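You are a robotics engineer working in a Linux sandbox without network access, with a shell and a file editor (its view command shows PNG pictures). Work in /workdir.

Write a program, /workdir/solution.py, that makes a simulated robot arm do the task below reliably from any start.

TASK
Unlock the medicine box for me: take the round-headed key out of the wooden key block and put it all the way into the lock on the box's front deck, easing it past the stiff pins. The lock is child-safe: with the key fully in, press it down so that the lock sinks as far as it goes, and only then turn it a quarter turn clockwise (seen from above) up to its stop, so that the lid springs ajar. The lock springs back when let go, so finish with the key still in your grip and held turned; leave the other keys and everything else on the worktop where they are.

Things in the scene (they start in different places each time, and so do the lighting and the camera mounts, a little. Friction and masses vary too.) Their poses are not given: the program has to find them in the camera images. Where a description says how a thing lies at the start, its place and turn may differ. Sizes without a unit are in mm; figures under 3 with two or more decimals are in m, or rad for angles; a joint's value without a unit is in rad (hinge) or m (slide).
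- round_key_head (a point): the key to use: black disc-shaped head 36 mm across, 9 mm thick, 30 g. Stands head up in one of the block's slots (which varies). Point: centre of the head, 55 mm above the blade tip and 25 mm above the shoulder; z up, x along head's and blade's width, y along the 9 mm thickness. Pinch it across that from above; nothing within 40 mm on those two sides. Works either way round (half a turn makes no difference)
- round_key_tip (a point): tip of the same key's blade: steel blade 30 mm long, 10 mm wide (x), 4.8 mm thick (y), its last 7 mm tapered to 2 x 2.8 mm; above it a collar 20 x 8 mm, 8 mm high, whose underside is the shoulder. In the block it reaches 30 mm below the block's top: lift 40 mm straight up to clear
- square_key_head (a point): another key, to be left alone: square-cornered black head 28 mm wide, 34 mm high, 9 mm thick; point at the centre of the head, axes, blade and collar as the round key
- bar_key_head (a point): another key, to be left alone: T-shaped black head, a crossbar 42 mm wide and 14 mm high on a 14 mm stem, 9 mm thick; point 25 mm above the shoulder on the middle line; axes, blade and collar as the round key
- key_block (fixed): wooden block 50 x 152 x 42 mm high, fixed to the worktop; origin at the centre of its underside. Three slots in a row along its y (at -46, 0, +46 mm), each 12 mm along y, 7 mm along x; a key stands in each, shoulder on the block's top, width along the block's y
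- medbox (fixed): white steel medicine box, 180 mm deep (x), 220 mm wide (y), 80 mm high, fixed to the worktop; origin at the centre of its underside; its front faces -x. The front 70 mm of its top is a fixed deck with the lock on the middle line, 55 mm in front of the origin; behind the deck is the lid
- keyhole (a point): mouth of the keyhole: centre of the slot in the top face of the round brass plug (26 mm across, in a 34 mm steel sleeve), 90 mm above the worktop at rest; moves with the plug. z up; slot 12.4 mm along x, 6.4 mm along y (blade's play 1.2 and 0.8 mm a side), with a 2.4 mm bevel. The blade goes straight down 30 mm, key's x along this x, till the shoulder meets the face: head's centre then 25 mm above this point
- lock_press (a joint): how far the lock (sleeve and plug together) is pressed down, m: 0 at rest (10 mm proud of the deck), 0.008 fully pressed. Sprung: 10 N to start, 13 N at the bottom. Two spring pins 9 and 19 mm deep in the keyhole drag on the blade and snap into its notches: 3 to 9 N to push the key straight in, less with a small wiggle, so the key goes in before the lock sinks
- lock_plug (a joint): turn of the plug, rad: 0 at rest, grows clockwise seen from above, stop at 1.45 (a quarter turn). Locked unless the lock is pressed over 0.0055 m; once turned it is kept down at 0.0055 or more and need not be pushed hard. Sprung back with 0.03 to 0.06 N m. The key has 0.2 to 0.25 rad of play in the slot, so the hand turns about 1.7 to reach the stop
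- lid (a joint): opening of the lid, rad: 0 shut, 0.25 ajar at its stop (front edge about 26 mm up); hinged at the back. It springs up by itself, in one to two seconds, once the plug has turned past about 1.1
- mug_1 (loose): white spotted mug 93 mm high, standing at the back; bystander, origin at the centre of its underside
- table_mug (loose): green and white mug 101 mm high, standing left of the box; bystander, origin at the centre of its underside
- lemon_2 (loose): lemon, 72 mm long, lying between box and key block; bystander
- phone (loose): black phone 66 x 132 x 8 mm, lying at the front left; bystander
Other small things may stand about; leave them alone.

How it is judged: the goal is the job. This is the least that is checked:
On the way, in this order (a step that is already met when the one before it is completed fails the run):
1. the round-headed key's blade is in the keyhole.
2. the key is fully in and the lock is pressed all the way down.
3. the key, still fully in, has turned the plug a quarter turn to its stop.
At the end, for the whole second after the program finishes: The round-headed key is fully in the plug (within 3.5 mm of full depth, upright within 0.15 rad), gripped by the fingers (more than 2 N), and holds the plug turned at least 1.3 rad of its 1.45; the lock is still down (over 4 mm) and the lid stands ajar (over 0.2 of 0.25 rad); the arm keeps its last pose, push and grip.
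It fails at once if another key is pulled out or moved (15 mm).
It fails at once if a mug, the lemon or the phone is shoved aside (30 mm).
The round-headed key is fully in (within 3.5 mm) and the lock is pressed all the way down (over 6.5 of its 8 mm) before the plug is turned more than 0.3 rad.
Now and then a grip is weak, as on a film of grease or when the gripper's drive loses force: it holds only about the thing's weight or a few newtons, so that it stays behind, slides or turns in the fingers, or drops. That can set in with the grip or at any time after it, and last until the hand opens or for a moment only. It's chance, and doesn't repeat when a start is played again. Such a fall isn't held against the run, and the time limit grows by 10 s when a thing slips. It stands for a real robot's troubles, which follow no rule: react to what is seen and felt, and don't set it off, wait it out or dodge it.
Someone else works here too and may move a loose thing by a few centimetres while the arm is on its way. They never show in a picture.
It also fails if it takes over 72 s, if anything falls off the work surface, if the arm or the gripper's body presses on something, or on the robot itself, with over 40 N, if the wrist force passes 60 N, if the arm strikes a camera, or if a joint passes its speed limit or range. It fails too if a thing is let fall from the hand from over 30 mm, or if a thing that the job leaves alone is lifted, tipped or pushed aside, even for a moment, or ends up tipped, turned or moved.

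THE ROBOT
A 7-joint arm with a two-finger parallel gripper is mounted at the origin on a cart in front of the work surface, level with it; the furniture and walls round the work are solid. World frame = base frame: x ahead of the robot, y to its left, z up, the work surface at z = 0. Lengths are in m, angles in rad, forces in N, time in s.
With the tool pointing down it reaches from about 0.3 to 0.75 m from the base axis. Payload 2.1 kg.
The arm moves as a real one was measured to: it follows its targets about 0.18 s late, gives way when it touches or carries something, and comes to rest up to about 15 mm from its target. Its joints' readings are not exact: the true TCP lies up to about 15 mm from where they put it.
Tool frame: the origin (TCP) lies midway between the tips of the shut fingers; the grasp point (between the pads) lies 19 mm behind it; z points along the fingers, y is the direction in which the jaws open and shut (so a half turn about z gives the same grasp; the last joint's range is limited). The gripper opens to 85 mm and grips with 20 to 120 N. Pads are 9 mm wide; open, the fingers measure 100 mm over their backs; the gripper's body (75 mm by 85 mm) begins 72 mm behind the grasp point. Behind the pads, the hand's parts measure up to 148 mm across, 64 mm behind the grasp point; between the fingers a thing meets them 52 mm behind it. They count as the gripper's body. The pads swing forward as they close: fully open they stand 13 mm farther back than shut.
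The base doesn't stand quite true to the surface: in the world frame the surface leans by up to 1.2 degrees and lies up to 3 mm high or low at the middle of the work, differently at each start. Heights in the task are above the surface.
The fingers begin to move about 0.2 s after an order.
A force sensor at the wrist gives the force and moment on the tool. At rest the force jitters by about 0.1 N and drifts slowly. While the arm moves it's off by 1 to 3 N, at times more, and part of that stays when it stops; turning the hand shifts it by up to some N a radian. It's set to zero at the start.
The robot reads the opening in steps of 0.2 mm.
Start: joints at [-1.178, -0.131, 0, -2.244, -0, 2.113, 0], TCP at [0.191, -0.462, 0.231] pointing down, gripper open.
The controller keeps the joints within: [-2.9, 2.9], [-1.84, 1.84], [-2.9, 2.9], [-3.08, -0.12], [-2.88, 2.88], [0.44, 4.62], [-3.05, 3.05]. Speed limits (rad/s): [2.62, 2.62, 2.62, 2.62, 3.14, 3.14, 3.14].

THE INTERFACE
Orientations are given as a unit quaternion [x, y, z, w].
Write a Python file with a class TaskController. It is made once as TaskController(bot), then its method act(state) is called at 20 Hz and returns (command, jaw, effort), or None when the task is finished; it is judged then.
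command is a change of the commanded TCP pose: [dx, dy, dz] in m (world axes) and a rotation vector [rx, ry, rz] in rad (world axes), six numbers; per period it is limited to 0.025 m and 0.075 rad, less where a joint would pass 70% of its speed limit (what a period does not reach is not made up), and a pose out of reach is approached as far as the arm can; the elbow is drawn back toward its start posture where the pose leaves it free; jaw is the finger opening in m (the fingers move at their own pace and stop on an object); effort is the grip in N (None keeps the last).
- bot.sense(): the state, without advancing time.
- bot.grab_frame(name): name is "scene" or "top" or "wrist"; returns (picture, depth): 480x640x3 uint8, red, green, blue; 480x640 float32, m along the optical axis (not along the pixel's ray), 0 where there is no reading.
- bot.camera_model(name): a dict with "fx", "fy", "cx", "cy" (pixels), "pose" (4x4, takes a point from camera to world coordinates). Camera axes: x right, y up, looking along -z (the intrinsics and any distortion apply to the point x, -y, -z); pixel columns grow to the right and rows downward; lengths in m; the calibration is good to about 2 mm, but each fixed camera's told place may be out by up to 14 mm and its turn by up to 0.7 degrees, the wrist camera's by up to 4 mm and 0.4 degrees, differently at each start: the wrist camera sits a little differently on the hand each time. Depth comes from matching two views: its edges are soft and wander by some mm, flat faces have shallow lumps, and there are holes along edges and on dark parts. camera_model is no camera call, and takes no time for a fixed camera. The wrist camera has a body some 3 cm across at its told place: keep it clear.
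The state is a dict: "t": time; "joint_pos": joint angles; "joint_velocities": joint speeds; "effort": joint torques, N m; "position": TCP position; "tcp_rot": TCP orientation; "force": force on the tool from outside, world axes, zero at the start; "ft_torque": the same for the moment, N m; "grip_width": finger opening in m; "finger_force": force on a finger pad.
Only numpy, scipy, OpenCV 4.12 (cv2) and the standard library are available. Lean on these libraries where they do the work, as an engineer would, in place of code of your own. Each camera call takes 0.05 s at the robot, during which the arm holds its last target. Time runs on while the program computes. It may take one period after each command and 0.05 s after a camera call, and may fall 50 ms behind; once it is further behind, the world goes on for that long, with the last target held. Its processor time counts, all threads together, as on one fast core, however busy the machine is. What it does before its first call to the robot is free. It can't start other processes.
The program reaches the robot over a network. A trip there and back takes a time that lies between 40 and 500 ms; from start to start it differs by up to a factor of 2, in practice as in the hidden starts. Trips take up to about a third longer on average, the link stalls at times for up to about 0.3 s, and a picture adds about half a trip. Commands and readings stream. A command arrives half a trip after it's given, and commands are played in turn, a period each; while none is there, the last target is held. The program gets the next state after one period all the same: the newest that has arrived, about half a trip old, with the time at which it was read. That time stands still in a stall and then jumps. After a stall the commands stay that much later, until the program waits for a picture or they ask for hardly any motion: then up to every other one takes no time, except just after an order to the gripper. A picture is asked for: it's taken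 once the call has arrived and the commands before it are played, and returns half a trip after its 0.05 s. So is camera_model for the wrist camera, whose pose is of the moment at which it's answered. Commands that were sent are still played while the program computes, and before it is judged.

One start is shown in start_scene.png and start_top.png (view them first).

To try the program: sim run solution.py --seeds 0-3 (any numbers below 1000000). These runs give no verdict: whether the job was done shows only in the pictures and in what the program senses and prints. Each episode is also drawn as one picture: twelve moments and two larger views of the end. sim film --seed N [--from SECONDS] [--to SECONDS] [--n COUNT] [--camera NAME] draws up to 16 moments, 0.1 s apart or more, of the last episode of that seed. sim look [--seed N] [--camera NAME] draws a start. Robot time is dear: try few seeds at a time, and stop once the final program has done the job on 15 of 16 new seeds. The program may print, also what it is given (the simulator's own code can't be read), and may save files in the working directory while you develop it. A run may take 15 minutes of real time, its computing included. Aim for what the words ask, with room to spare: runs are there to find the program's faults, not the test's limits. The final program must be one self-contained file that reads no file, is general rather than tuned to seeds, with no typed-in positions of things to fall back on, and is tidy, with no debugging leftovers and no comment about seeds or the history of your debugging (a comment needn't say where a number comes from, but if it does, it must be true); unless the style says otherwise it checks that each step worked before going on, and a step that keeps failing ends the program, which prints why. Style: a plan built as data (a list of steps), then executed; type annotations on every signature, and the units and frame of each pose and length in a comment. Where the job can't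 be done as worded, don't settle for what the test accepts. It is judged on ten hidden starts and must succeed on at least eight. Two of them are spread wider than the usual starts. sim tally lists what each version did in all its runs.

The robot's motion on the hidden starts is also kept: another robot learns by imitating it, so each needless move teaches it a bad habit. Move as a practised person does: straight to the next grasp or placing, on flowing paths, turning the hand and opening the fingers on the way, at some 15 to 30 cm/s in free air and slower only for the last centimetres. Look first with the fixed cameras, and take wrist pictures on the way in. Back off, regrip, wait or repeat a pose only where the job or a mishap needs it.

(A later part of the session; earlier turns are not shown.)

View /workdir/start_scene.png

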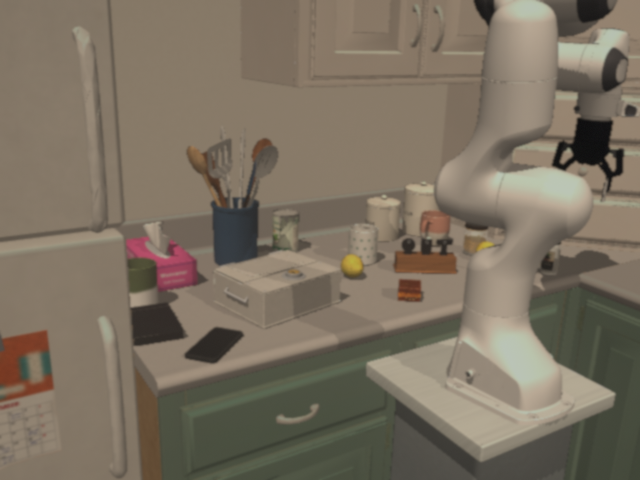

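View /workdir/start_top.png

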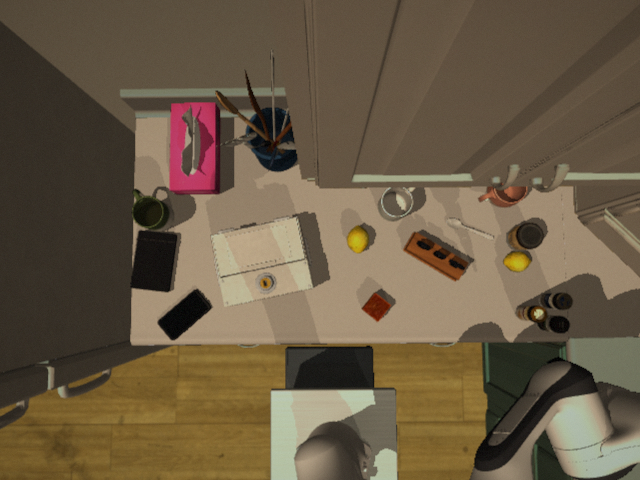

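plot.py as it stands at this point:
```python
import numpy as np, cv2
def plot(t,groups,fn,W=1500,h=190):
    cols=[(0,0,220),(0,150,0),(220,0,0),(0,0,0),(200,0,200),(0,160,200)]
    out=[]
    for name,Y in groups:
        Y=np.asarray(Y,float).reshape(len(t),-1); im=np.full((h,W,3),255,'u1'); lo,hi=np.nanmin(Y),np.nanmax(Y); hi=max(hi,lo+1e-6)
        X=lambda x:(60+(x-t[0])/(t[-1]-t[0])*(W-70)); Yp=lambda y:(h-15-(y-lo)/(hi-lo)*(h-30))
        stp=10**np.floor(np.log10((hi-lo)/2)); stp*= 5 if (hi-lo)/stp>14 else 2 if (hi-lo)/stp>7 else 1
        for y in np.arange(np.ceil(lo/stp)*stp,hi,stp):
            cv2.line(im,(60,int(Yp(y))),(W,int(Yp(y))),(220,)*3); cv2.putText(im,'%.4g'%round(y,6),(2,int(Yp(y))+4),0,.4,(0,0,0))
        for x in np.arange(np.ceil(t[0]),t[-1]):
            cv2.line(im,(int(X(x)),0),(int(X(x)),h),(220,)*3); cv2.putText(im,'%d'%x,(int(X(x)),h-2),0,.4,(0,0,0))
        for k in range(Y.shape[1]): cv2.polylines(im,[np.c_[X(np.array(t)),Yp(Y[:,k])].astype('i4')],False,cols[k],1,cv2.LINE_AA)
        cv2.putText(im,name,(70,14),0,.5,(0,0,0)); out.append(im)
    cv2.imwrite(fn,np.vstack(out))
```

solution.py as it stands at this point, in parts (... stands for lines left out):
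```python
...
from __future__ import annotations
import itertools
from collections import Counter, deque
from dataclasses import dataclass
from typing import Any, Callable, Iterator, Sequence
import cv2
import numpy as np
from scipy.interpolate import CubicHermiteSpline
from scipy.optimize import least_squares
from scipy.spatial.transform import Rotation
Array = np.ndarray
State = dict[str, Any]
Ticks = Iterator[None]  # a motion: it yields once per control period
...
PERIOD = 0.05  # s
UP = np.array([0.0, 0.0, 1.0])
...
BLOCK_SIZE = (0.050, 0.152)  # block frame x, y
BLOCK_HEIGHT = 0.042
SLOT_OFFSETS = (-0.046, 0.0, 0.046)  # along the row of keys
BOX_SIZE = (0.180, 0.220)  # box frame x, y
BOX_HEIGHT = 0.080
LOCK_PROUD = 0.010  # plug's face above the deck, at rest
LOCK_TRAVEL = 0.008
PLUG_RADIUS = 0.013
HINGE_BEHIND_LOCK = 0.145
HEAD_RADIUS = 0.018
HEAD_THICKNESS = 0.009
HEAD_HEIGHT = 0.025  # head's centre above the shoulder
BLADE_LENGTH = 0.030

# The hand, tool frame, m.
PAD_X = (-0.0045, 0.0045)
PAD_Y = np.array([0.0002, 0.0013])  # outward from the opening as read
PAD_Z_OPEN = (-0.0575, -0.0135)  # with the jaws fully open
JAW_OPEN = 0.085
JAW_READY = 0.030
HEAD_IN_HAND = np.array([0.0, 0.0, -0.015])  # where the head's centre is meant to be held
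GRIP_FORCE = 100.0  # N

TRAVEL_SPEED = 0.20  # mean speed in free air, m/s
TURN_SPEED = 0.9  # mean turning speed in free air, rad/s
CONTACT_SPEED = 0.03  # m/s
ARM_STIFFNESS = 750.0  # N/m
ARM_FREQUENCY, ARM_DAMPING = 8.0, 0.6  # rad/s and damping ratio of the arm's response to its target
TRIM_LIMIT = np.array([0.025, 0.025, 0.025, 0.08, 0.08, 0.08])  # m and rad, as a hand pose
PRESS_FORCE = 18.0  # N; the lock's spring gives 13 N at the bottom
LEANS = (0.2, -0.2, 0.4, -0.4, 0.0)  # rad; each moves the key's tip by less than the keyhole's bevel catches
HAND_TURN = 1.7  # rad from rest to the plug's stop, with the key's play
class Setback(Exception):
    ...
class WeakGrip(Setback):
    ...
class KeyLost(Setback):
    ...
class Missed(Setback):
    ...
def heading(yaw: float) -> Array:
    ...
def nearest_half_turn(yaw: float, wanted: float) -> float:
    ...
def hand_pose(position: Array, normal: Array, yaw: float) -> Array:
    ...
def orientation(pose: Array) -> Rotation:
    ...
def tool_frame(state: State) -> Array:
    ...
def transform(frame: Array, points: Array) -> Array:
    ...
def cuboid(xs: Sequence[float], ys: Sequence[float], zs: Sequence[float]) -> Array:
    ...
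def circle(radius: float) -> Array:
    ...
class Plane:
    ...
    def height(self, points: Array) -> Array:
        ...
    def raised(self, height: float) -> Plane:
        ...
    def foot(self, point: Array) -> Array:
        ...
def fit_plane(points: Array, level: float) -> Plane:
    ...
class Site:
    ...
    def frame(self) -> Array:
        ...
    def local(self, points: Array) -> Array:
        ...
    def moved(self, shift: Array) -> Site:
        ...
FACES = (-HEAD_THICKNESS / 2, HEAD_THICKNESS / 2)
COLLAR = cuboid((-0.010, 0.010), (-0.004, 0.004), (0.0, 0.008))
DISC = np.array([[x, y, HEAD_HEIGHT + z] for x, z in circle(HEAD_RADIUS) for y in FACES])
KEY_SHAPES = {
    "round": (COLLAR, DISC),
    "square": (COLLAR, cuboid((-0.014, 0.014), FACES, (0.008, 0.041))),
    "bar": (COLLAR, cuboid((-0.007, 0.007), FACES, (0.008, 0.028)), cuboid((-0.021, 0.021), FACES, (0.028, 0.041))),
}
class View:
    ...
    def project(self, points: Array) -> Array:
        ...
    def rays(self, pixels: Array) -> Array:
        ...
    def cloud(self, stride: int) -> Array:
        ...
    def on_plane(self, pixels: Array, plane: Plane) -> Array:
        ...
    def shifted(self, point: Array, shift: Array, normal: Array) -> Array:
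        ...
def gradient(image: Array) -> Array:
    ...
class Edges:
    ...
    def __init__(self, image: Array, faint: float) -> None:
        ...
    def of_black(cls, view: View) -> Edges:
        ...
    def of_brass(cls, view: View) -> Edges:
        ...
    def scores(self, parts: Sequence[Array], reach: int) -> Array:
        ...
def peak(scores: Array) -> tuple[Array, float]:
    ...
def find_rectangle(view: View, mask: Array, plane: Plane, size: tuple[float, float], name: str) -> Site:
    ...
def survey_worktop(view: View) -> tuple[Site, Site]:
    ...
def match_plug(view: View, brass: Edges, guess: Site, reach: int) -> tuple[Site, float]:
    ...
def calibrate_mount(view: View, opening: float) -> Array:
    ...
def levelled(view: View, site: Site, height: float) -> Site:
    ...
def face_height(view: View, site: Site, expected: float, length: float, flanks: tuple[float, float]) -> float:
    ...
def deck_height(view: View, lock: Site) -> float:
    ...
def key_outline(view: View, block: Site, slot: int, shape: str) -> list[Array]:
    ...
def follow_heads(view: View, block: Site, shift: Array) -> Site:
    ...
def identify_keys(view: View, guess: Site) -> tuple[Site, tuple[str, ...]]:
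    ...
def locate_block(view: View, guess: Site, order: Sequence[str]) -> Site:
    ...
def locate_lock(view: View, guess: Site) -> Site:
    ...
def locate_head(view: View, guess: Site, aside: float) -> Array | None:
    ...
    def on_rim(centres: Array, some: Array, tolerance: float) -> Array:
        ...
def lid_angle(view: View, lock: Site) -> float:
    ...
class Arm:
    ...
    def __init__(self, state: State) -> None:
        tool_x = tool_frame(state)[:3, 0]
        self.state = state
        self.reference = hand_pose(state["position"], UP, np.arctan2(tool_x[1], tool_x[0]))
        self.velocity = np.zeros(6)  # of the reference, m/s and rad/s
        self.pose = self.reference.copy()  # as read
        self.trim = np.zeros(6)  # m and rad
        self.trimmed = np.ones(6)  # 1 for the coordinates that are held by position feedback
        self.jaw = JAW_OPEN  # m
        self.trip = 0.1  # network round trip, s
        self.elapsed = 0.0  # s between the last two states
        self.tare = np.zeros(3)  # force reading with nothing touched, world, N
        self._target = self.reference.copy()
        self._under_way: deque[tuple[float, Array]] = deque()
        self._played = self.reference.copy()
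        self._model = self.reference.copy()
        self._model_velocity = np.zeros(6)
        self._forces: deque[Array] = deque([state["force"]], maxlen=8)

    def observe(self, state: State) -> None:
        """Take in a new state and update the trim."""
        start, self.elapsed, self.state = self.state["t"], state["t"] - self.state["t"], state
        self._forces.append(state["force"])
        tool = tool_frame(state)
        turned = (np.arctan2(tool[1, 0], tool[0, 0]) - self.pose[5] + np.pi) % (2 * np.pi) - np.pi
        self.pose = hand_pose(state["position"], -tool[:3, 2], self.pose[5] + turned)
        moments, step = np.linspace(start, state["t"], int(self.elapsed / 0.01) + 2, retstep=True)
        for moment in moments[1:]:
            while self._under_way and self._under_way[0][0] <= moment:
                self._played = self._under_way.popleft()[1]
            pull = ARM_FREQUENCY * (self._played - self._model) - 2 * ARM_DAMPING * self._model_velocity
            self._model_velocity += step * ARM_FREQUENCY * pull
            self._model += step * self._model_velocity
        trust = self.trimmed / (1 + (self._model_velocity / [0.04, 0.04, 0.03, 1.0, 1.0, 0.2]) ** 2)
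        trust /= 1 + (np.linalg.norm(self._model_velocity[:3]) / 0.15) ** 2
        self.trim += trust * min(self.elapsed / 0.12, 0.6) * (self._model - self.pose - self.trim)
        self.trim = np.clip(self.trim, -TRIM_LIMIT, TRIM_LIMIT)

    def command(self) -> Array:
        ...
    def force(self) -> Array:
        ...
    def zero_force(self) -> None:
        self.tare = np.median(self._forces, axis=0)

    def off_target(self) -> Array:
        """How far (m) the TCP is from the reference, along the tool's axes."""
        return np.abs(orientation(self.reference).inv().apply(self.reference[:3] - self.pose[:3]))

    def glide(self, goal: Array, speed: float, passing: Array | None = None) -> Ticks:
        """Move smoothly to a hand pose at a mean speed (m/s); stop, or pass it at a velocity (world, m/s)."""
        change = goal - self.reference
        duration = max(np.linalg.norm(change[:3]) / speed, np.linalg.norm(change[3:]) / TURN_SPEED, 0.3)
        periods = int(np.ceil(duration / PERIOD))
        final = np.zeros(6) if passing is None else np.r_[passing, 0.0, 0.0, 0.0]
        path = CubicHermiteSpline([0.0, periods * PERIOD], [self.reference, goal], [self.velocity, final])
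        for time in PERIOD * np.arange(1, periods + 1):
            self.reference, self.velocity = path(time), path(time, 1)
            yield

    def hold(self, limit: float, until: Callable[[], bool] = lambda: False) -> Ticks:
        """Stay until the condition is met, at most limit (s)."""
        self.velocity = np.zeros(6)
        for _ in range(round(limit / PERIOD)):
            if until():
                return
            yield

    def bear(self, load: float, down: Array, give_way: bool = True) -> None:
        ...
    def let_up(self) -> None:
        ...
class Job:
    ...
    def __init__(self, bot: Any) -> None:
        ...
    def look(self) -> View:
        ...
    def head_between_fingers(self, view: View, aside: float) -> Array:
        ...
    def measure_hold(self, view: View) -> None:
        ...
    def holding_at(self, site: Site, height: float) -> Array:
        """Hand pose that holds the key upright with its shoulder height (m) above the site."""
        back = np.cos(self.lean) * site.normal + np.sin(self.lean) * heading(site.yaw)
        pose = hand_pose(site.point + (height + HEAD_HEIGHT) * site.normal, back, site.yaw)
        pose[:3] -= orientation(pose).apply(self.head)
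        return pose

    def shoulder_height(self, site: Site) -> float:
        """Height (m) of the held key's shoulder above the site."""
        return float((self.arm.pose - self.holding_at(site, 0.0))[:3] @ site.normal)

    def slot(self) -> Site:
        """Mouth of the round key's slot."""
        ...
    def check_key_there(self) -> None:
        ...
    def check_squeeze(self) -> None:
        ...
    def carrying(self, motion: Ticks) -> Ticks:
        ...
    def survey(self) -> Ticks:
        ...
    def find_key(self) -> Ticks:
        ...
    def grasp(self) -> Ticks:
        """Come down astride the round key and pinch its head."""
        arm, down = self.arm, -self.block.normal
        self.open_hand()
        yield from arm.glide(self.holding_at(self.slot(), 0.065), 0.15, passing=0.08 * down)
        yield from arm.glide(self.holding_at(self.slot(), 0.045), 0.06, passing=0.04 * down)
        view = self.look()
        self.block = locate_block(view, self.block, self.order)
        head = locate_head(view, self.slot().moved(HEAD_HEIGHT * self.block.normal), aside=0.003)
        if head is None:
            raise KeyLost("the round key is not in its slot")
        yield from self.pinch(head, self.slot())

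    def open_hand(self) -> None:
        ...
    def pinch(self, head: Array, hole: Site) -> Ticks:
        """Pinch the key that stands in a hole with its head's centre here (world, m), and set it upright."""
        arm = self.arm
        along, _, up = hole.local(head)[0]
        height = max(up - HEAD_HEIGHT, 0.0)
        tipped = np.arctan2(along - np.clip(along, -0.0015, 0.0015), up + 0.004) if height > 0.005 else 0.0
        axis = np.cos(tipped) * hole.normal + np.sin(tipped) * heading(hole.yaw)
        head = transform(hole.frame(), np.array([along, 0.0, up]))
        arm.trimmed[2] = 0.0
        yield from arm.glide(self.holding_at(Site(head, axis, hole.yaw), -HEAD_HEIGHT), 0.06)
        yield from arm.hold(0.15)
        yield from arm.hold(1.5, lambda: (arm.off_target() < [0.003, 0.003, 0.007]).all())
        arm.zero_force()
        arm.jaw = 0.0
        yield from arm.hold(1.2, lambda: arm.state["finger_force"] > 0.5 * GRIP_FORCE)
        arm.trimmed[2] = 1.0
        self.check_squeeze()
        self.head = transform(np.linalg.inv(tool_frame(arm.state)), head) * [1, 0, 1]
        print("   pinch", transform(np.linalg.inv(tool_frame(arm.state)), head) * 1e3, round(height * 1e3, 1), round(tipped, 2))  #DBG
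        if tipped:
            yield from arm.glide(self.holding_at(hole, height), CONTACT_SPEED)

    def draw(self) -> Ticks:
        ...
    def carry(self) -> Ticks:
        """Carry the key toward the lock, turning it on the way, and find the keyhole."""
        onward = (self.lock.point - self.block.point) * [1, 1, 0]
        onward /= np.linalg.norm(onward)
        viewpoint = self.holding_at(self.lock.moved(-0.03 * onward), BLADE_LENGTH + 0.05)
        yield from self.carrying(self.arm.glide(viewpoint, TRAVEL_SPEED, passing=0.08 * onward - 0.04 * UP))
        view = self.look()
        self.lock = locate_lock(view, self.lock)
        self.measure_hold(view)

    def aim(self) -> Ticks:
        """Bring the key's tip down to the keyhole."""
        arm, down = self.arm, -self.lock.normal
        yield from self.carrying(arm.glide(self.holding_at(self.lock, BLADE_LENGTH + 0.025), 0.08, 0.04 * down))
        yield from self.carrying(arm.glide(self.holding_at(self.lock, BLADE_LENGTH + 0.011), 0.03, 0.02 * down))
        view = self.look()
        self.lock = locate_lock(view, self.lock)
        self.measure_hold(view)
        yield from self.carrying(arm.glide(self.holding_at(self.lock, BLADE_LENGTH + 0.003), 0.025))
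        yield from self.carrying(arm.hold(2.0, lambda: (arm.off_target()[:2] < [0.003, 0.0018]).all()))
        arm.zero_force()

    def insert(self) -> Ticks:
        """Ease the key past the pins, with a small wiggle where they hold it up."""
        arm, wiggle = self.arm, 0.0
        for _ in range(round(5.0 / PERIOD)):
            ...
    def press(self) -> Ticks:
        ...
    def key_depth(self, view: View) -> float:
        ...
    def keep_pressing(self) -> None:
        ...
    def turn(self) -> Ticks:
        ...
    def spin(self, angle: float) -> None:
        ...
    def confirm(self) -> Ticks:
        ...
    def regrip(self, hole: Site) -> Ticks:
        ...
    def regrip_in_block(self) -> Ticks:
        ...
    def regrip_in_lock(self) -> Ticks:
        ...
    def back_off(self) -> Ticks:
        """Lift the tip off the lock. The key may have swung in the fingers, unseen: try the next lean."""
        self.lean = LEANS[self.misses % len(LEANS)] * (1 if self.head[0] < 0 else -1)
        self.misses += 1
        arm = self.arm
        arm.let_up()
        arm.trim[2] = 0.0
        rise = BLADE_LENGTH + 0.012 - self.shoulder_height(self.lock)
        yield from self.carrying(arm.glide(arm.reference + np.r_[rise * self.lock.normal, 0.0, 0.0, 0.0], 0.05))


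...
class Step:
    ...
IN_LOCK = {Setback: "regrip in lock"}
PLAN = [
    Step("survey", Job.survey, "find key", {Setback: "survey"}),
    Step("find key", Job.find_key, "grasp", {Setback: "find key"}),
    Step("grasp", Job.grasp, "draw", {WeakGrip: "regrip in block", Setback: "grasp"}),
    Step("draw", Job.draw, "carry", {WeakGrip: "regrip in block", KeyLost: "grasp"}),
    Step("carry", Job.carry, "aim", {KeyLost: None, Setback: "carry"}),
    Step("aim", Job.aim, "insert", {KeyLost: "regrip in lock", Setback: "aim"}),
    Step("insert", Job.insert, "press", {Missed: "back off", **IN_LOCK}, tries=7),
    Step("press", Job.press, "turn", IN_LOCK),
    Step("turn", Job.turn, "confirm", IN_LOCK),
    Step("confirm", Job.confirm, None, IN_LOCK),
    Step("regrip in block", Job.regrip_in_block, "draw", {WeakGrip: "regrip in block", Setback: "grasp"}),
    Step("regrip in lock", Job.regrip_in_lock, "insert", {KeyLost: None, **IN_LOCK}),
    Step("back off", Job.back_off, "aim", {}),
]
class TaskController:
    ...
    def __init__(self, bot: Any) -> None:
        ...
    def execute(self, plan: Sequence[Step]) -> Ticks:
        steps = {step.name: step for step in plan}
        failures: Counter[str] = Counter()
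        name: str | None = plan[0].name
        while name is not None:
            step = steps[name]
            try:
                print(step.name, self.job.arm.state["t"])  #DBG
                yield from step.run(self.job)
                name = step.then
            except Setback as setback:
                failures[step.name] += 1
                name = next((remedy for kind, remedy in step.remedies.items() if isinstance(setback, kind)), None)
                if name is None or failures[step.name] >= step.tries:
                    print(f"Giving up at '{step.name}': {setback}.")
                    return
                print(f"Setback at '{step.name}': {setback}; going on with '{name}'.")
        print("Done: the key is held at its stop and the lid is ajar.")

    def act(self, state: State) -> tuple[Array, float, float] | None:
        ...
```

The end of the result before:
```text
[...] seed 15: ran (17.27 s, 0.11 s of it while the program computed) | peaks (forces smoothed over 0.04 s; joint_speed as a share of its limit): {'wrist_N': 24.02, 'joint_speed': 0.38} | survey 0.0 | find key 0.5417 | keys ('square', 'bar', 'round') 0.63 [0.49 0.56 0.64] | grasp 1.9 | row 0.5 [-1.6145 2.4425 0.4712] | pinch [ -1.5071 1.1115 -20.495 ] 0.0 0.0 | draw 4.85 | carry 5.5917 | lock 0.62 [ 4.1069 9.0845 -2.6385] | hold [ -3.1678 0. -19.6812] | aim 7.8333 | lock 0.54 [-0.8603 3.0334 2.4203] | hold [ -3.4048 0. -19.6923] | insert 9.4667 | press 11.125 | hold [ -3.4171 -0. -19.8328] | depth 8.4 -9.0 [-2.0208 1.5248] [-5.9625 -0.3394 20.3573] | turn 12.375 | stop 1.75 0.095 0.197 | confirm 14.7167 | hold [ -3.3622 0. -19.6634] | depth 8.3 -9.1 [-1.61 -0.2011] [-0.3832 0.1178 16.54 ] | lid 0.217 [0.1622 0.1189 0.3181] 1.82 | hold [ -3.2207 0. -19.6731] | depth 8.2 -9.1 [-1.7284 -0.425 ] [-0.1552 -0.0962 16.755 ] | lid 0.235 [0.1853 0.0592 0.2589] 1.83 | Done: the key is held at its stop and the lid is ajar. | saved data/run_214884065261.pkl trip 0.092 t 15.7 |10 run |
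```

```bash
cd /workdir; cat > v10.py <<'E'
import pickle,sys,numpy as np,cv2
from plot import plot
out=[]
for f in sys.argv[3:]:
    L=pickle.load(open(f,'rb')); t0,t1=float(sys.argv[1]),float(sys.argv[2])
    log=[l for l in L['log'] if t0<=l['t']<=t1]; G=lambda k:np.array([l[k] for l in log]); t=G('t')
    z0=L['block']['point'][2]+.01 if t0<6 else L['lock']['point'][2]+.04
    d=(G('position')-G('ref')[:,:3])*1e3
    plot(t,[('z, ref z',np.clip(np.c_[G('position')[:,2]-z0,G('ref')[:,2]-z0]*1e3,-15,70)),('trim',G('trim')[:,:3]*1e3),('pos-ref',np.clip(d,-10,10)),('qd 2 4 6',np.clip(G('joint_velocities')[:,[1,3,5]],-.2,.2)),('F',G('force'))],'tmp.png',W=520,h=230); out.append(cv2.imread('tmp.png'))
cv2.imwrite('a.png',np.hstack(out))
E
python3 v10.py 2 7 data/run_214807840895.pkl data/run_214833434124.pkl data/run_214842096542.pkl
```

View /workdir/a.png

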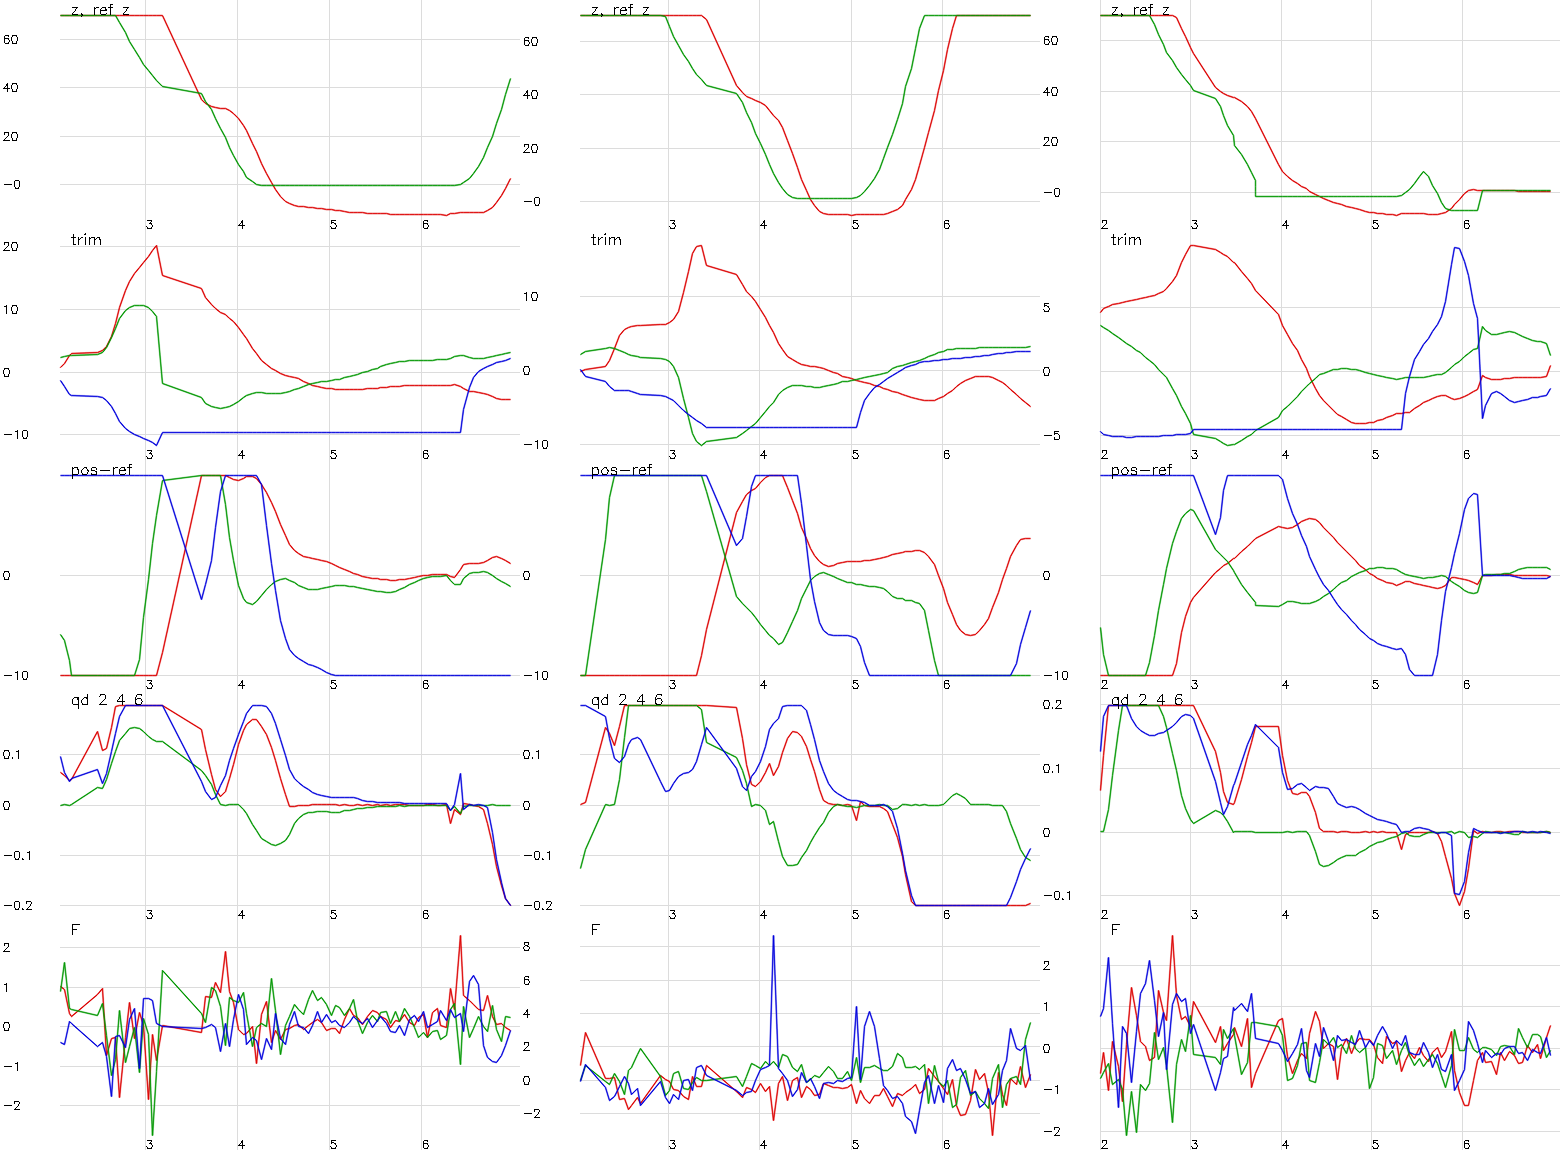

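```bash
cd /workdir; cat > ed.py <<'E'
s=open('solution.py').read()
def rep(a,b):
    global s
    assert s.count(a)>=1,a
    s=s.replace(a,b)
def between(a,b,new):
    global s
    i=s.index(a); j=s.index(b,i) if b else len(s); s=s[:i]+new+s[j:]
def save(): open('solution.py','w').write(s)
E
python3 - <<'E'
exec(open('ed.py').read())
rep("JAW_READY = 0.030","JAW_READY = 0.040")
rep("self.trimmed = np.ones(6)  # 1 for","self.trimmed = np.array([0.0, 0.0, 0.0, 1.0, 1.0, 1.0])  # 1 for")
between("        trust = self.trimmed /","        self.trim += trust","        trust = self.trimmed / (1 + (self._model_velocity / [0.02, 0.03, 0.02, 1.0, 1.0, 0.2]) ** 2)\n")
between("    def glide(","        change = goal",'''    def glide(self, goal: Array, speed: float, passing: Array | None = None, exact: bool = False) -> Ticks:
        """Move smoothly to a hand pose at a mean speed (m/s); stop, or pass it at a velocity (world, m/s).

        Friction changes with the direction of travel, so x and y are trimmed only on an exact, final descent."""
        self.trimmed = np.array([exact, exact, 0.0, 1.0, 1.0, 1.0])
''')
rep('''path(time, 1)
''','''path(time, 1)
            self.trim *= np.where(self.trimmed, 1.0, 0.8)
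''')
rep('''        self.velocity = np.zeros(6)
        self.trimmed = np.ones(6)
''','''        self.velocity = np.zeros(6)
''')
rep("        arm.trimmed[2] = 0.0\n","")
rep("        arm.trimmed[2] = 1.0\n","")
rep("        arm.trim[2] = 0.0\n","")
rep("-HEAD_HEIGHT), 0.06)","-HEAD_HEIGHT), 0.055, exact=True)")
rep('''[0.003, 0.003, 0.007]).all())
''','''[0.003, 0.003, 0.005]).all())
        if arm.off_target().max() > 0.008:
            raise Setback("the fingers do not get astride the key")
''')
rep("height), CONTACT_SPEED)","height), CONTACT_SPEED, exact=True)")
rep("0.065), 0.15, passing=0.08 * down)","0.075), 0.15, passing=0.10 * down)")
rep("0.045), 0.06, passing=0.04 * down)","0.048), 0.075, passing=0.05 * down)")
between("    def aim(self)","        arm.zero_force()\n\n    def insert",'''    def aim(self) -> Ticks:
        """Bring the key's tip down to the keyhole."""
        arm, down = self.arm, -self.lock.normal
        yield from self.carrying(arm.glide(self.tip_at(0.032), 0.08, passing=0.05 * down))
        yield from self.carrying(arm.glide(self.tip_at(0.014), 0.04, passing=0.025 * down, exact=True))
        view = self.look()
        self.lock = locate_lock(view, self.lock)
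        self.measure_hold(view)
        yield from self.carrying(arm.glide(self.tip_at(0.002), 0.025, passing=0.02 * down, exact=True))
        yield from self.carrying(arm.hold(2.5, lambda: (arm.off_target()[:2] < [0.003, 0.0018]).all()))
''')
rep('''    def shoulder_height''','''    def tip_at(self, height: float) -> Array:
        """Hand pose that holds the key's tip height (m) above the keyhole."""
        return self.holding_at(self.lock, BLADE_LENGTH + height)

    def shoulder_height''')
rep("BLADE_LENGTH + 0.05)","BLADE_LENGTH + 0.06)")
save()
E
cat > brief.sh <<'E'
grep -v "drawn\|printed\|^ *survey\|find key [0-9]" o.txt | grep -v "${1:-   rim}" | sed 's/peaks (forces.*limit)//; s/of it while the program computed/cpu/; s/: the key is held at its stop and the lid is ajar//' | tr -s ' ' | awk '/^seed/{printf "\n"} {printf "%s |", $0}'
E
python3 mkdev.py; sim run dev.py --seeds 16-21 > o.txt; sh brief.sh zzz; F=$(grep -o 'data/run[^ ]*' o.txt); python3 v10.py 2 5.9 $(echo $F|cut -d' ' -f1-3); cp a.png c.png; python3 v10.py 7 12 $(echo $F|cut -d' ' -f1-3)
```

View /workdir/c.png

View /workdir/a.png

```text

seed 16: ran (20.52 s, 0.06 s cpu) | : {'wrist_N': 20.19, 'joint_speed': 0.38} | keys ('square', 'bar', 'round') 0.58 [0.47 0.48 0.58] | grasp 2.35 | row 0.53 [ 0.2224 2.1432 -0.1386] | rim [ 0.2041 -0.2533] 211 10 -0.1 | pinch [ -0.3571 0.2157 -17.7948] 0.0 0.0 | draw 6.1167 | Setback at 'draw': the fingers have lost their force; going on with 'regrip in block'. | regrip in block 6.4083 | rim [-2.3803 -1.062 ] 571 10 -0.4 | pinch [ -0.5313 -0.3687 -13.8642] 0.5 0.0 | draw 9.0667 | carry 9.8667 | lock 0.67 [1.1999 5.6055 2.3097] | rim [-0.1704 -0.7175] 332 10 0.0 | hold [ -0.1704 -0. -14.2825] | aim 11.5667 | lock 0.59 [-3.206 3.7327 0.6573] | rim [-0.0074 -0.6948] 297 10 -0.2 | hold [ -0.0073 0. -14.3052] | insert 13.325 | press 14.775 | rim [-0.1464 -0.7193] 312 9 -0.1 | hold [ -0.1464 0. -14.2807] | depth 8.6 -9.2 [-1.7011 1.0757] [-5.8643 0.4964 18.6557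] | turn 15.7917 | stop 1.75 0.082 0.173 | confirm 18.0417 | rim [ 0.039 -0.7237] 326 10 -0.0 | hold [ 0.039 0. -14.2763] | depth 8.3 -9.3 [-0.6075 -0.3471] [-0.6551 -0.6855 18.057 ] | lid 0.215 [-0.2787 0.1341 0.2441] 1.81 | rim [-0.0156 -0.736 ] 307 10 -0.0 | hold [ -0.0156 0. -14.264 ] | depth 8.3 -9.3 [-0.5901 -0.2759] [-1.055 -1.0109 17.8479] | lid 0.243 [-0.3292 0.1015 0.2511] 1.81 | Done. | WEAK [ 6.3583 50.1366 7.524 0. ] [ 9.0167 14.0756 9.348 0. ] 21 | saved data/run_215028020671.pkl trip 0.067 t 19.0 |
seed 17: ran (16.14 s, 0.1 s cpu) | : {'wrist_N': 21.72, 'joint_speed': 0.37} | keys ('round', 'square', 'bar') 0.55 [0.46 0.46 0.56] | grasp 1.575 | row 0.42 [-0.7125 1.5147 1.0754] | rim [ 0.2332 -0.4175] 228 10 -0.2 | pinch [ -1.5775 1.0239 -12.5926] 0.0 0.0 | draw 4.575 | carry 5.425 | lock 0.71 [-0.3101 6.48 -0.9231] | rim [-2.4259 -1.8818] 306 10 -0.2 | hold [ -2.4259 0. -13.1182] | aim 7.75 | lock 0.61 [-1.0463 2.4892 0.4316] | rim [-2.3659 -1.9097] 280 10 -0.1 | hold [ -2.366 0. -13.0903] | insert 9.525 | press 10.9667 | rim [-2.519 -1.7169] 299 10 -0.5 | hold [ -2.5193 0. -13.2831] | depth 8.5 -8.3 [-1.7681 0.3606] [-4.8037 -1.9131 18.2674] | turn 12.0167 | stop 1.73 0.089 0.176 | confirm 14.2667 | rim [-2.4608 -1.9083] 298 10 -0.5 | hold [ -2.4606 0. -13.0917] | depth 8.4 -8.5 [-0.7179 -0.4089] [-0.9384 -0.2949 17.3082] | lid 0.229 [-0.1504 0.3244 0.2202] 1.8 | Done. | saved data/run_215012438531.pkl trip 0.056 t 14.7 |
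seed 18: ran (15.99 s, 0.13 s cpu) | : {'wrist_N': 23.65, 'joint_speed': 0.38} | keys ('bar', 'round', 'square') 0.61 [0.48 0.57 0.61] | grasp 1.7417 | row 0.37 [-0.9747 0.5364 1.067 ] | rim [ 0.1013 -0.3737] 188 10 0.4 | pinch [ -1.2108 1.5391 -12.3643] 0.0 0.0 | draw 4.7667 | carry 5.6167 | lock 0.72 [ 1.3617 7.0754 -2.5491] | rim [-2.2848 -2.6261] 280 10 0.1 | hold [ -2.2848 -0. -12.3739] | aim 7.6583 | lock 0.58 [-0.3574 1.7232 0.2798] | rim [-2.5239 -2.8562] 317 10 -0.1 | hold [ -2.5239 0. -12.1438] | insert 9.4083 | press 10.8583 | rim [-2.7248 -2.7345] 313 10 0.2 | hold [ -2.7247 -0. -12.2655] | depth 8.8 -8.6 [-1.8582 0.1835] [-5.9616 -1.2325 18.1428] | turn 11.8083 | stop 1.73 0.066 0.15 | confirm 14.0583 | rim [-2.2937 -2.6415] 311 10 -0.1 | hold [ -2.2937 0. -12.3585] | depth 8.6 -8.6 [-0.6581 -0.5098] [-0.2669 -0.3964 17.226 ] | lid 0.235 [-0.3594 0.1101 0.2442] 1.81 | Done. | saved data/run_215014693512.pkl trip 0.058 t 14.5 |
seed 19: ran (18.9 s, 0.06 s cpu) | : {'wrist_N': 23.44, 'joint_speed': 0.38} | keys ('square', 'bar', 'round') 0.63 [0.5 0.55 0.64] | grasp 2.4083 | row 0.55 [-3.5252 1.0002 1.1289] | rim [-0.2743 -0.2664] 185 10 0.2 | pinch [ -0.9051 0.6396 -12.8289] 0.0 0.0 | draw 5.575 | carry 6.425 | lock 0.68 [ 2.071 10.1556 -0.8655] | rim [-1.4175 -2.8068] 301 10 -0.1 | hold [ -1.4175 0. -12.1932] | aim 8.7917 | lock 0.57 [-0.5012 -0.3777 0.8482] | rim [-1.3309 -2.6169] 252 10 -0.0 | hold [ -1.3309 0. -12.3831] | insert 11.5333 | press 13.2833 | rim [-1.5359 -2.5817] 293 10 -0.0 | hold [ -1.5359 0. -12.4183] | depth 8.5 -8.5 [-1.5904 0.2626] [-5.3075 -2.1366 21.4398] | turn 14.5 | stop 1.73 0.081 0.168 | confirm 16.9 | rim [-1.15 -2.5705] 274 10 -0.1 | hold [ -1.15 0. -12.4295] | depth 8.6 -8.5 [-0.8722 -0.8233] [-0.9971 0.0985 18.0222] | lid 0.238 [-0.0118 0.133 0.2618] 1.81 | Done. | saved data/run_215017585598.pkl trip 0.075 t 17.3 |
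seed 20: ran (16.77 s, 0.11 s cpu) | : {'wrist_N': 22.58, 'joint_speed': 0.37} | keys ('square', 'round', 'bar') 0.51 [0.42 0.43 0.51] | grasp 2.1417 | row 0.42 [1.4257 3.7987 1.8704] | rim [ 0.6497 -0.1847] 192 10 -0.2 | pinch [ -1.4336 1.4908 -12.5674] 0.0 0.0 | draw 5.1833 | carry 6.0333 | lock 0.7 [ 5.5315 15.2201 3.1089] | rim [-3.3705 -2.6245] 294 10 0.3 | hold [ -3.3705 -0. -12.3755] | aim 8.0667 | lock 0.56 [ 0.1918 -1.1344 1.0473] | rim [-3.2606 -2.6895] 262 10 -0.4 | hold [ -3.2603 0. -12.3105] | insert 9.8833 | press 11.3333 | rim [-3.4237 -2.3662] 336 10 -0.1 | hold [ -3.4236 0. -12.6338] | depth 8.4 -7.9 [-2.2087 0.3858] [-5.2209 -1.622 17.7515] | turn 12.4583 | stop 1.76 0.062 0.166 | confirm 14.8583 | rim [-3.1914 -2.4644] 281 10 0.1 | hold [ -3.1913 -0. -12.5356] | depth 8.2 -8.0 [-1.918 -0.4237] [-0.633 -0.6358 17.9311] | lid 0.235 [-0.36 0.3742 0.2239] 1.82 | Done. | saved data/run_215048537299.pkl trip 0.067 t 15.3 |
seed 21: ran (19.78 s, 0.06 s cpu) | : {'wrist_N': 19.74, 'joint_speed': 0.38} | keys ('square', 'bar', 'round') 0.59 [0.46 0.49 0.61] | grasp 2.35 | row 0.59 [-0.677 2.5124 -1.2782] | rim [ 0.1498 -0.3667] 199 10 -0.3 | pinch [ 0.1476 0.6779 -12.0776] 0.0 0.0 | draw 5.2917 | Setback at 'draw': the fingers have lost their force; going on with 'regrip in block'. | regrip in block 5.5417 | rim [-0.0562 -3.0469] 473 10 -0.1 | pinch [ -0.0092 -0.2046 -12.831 ] 0.0 0.0 | draw 8.0 | carry 8.85 | lock 0.74 [ 0.9018 9.8891 -3.0732] | rim [ 0.0907 -1.8244] 313 10 -0.1 | hold [ 0.0907 0. -13.1756] | aim 11.0083 | lock 0.6 [-0.6764 1.4223 0.3895] | rim [ 0.0871 -1.8796] 278 10 -0.1 | hold [ 0.0871 0. -13.1204] | insert 12.7583 | press 14.2083 | rim [ 0.1146 -1.7004] 313 10 -0.2 | hold [ 0.1146 0. -13.2996] | depth 8.5 -8.4 [-1.6985 0.4025] [-5.6188 -1.2483 18.179 ] | turn 15.2167 | stop 1.72 0.066 0.16 | confirm 17.3667 | rim [ 0.3476 -1.8123] 303 10 0.2 | hold [ 0.3476 -0. -13.1877] | depth 8.4 -8.7 [-1.2836 -0.5208] [-0.392 -1.3174 18.3132] | lid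 0.218 [-0.4556 0.113 0.2184] 1.79 | rim [ 0.4611 -1.6702] 288 10 -0.1 | hold [ 0.4611 0. -13.3298] | depth 8.2 -8.5 [-1.312 -0.6033] [-0.1982 -0.9755 17.8991] | lid 0.256 [-0.3726 0.1435 0.2161] 1.79 | Done. | WEAK [ 5.5417 34.5686 7.752 0. ] [ 7.9417 0.0109 10.26 0. ] 24 | saved data/run_215055956484.pkl trip 0.056 t 18.3 |6 run |
```

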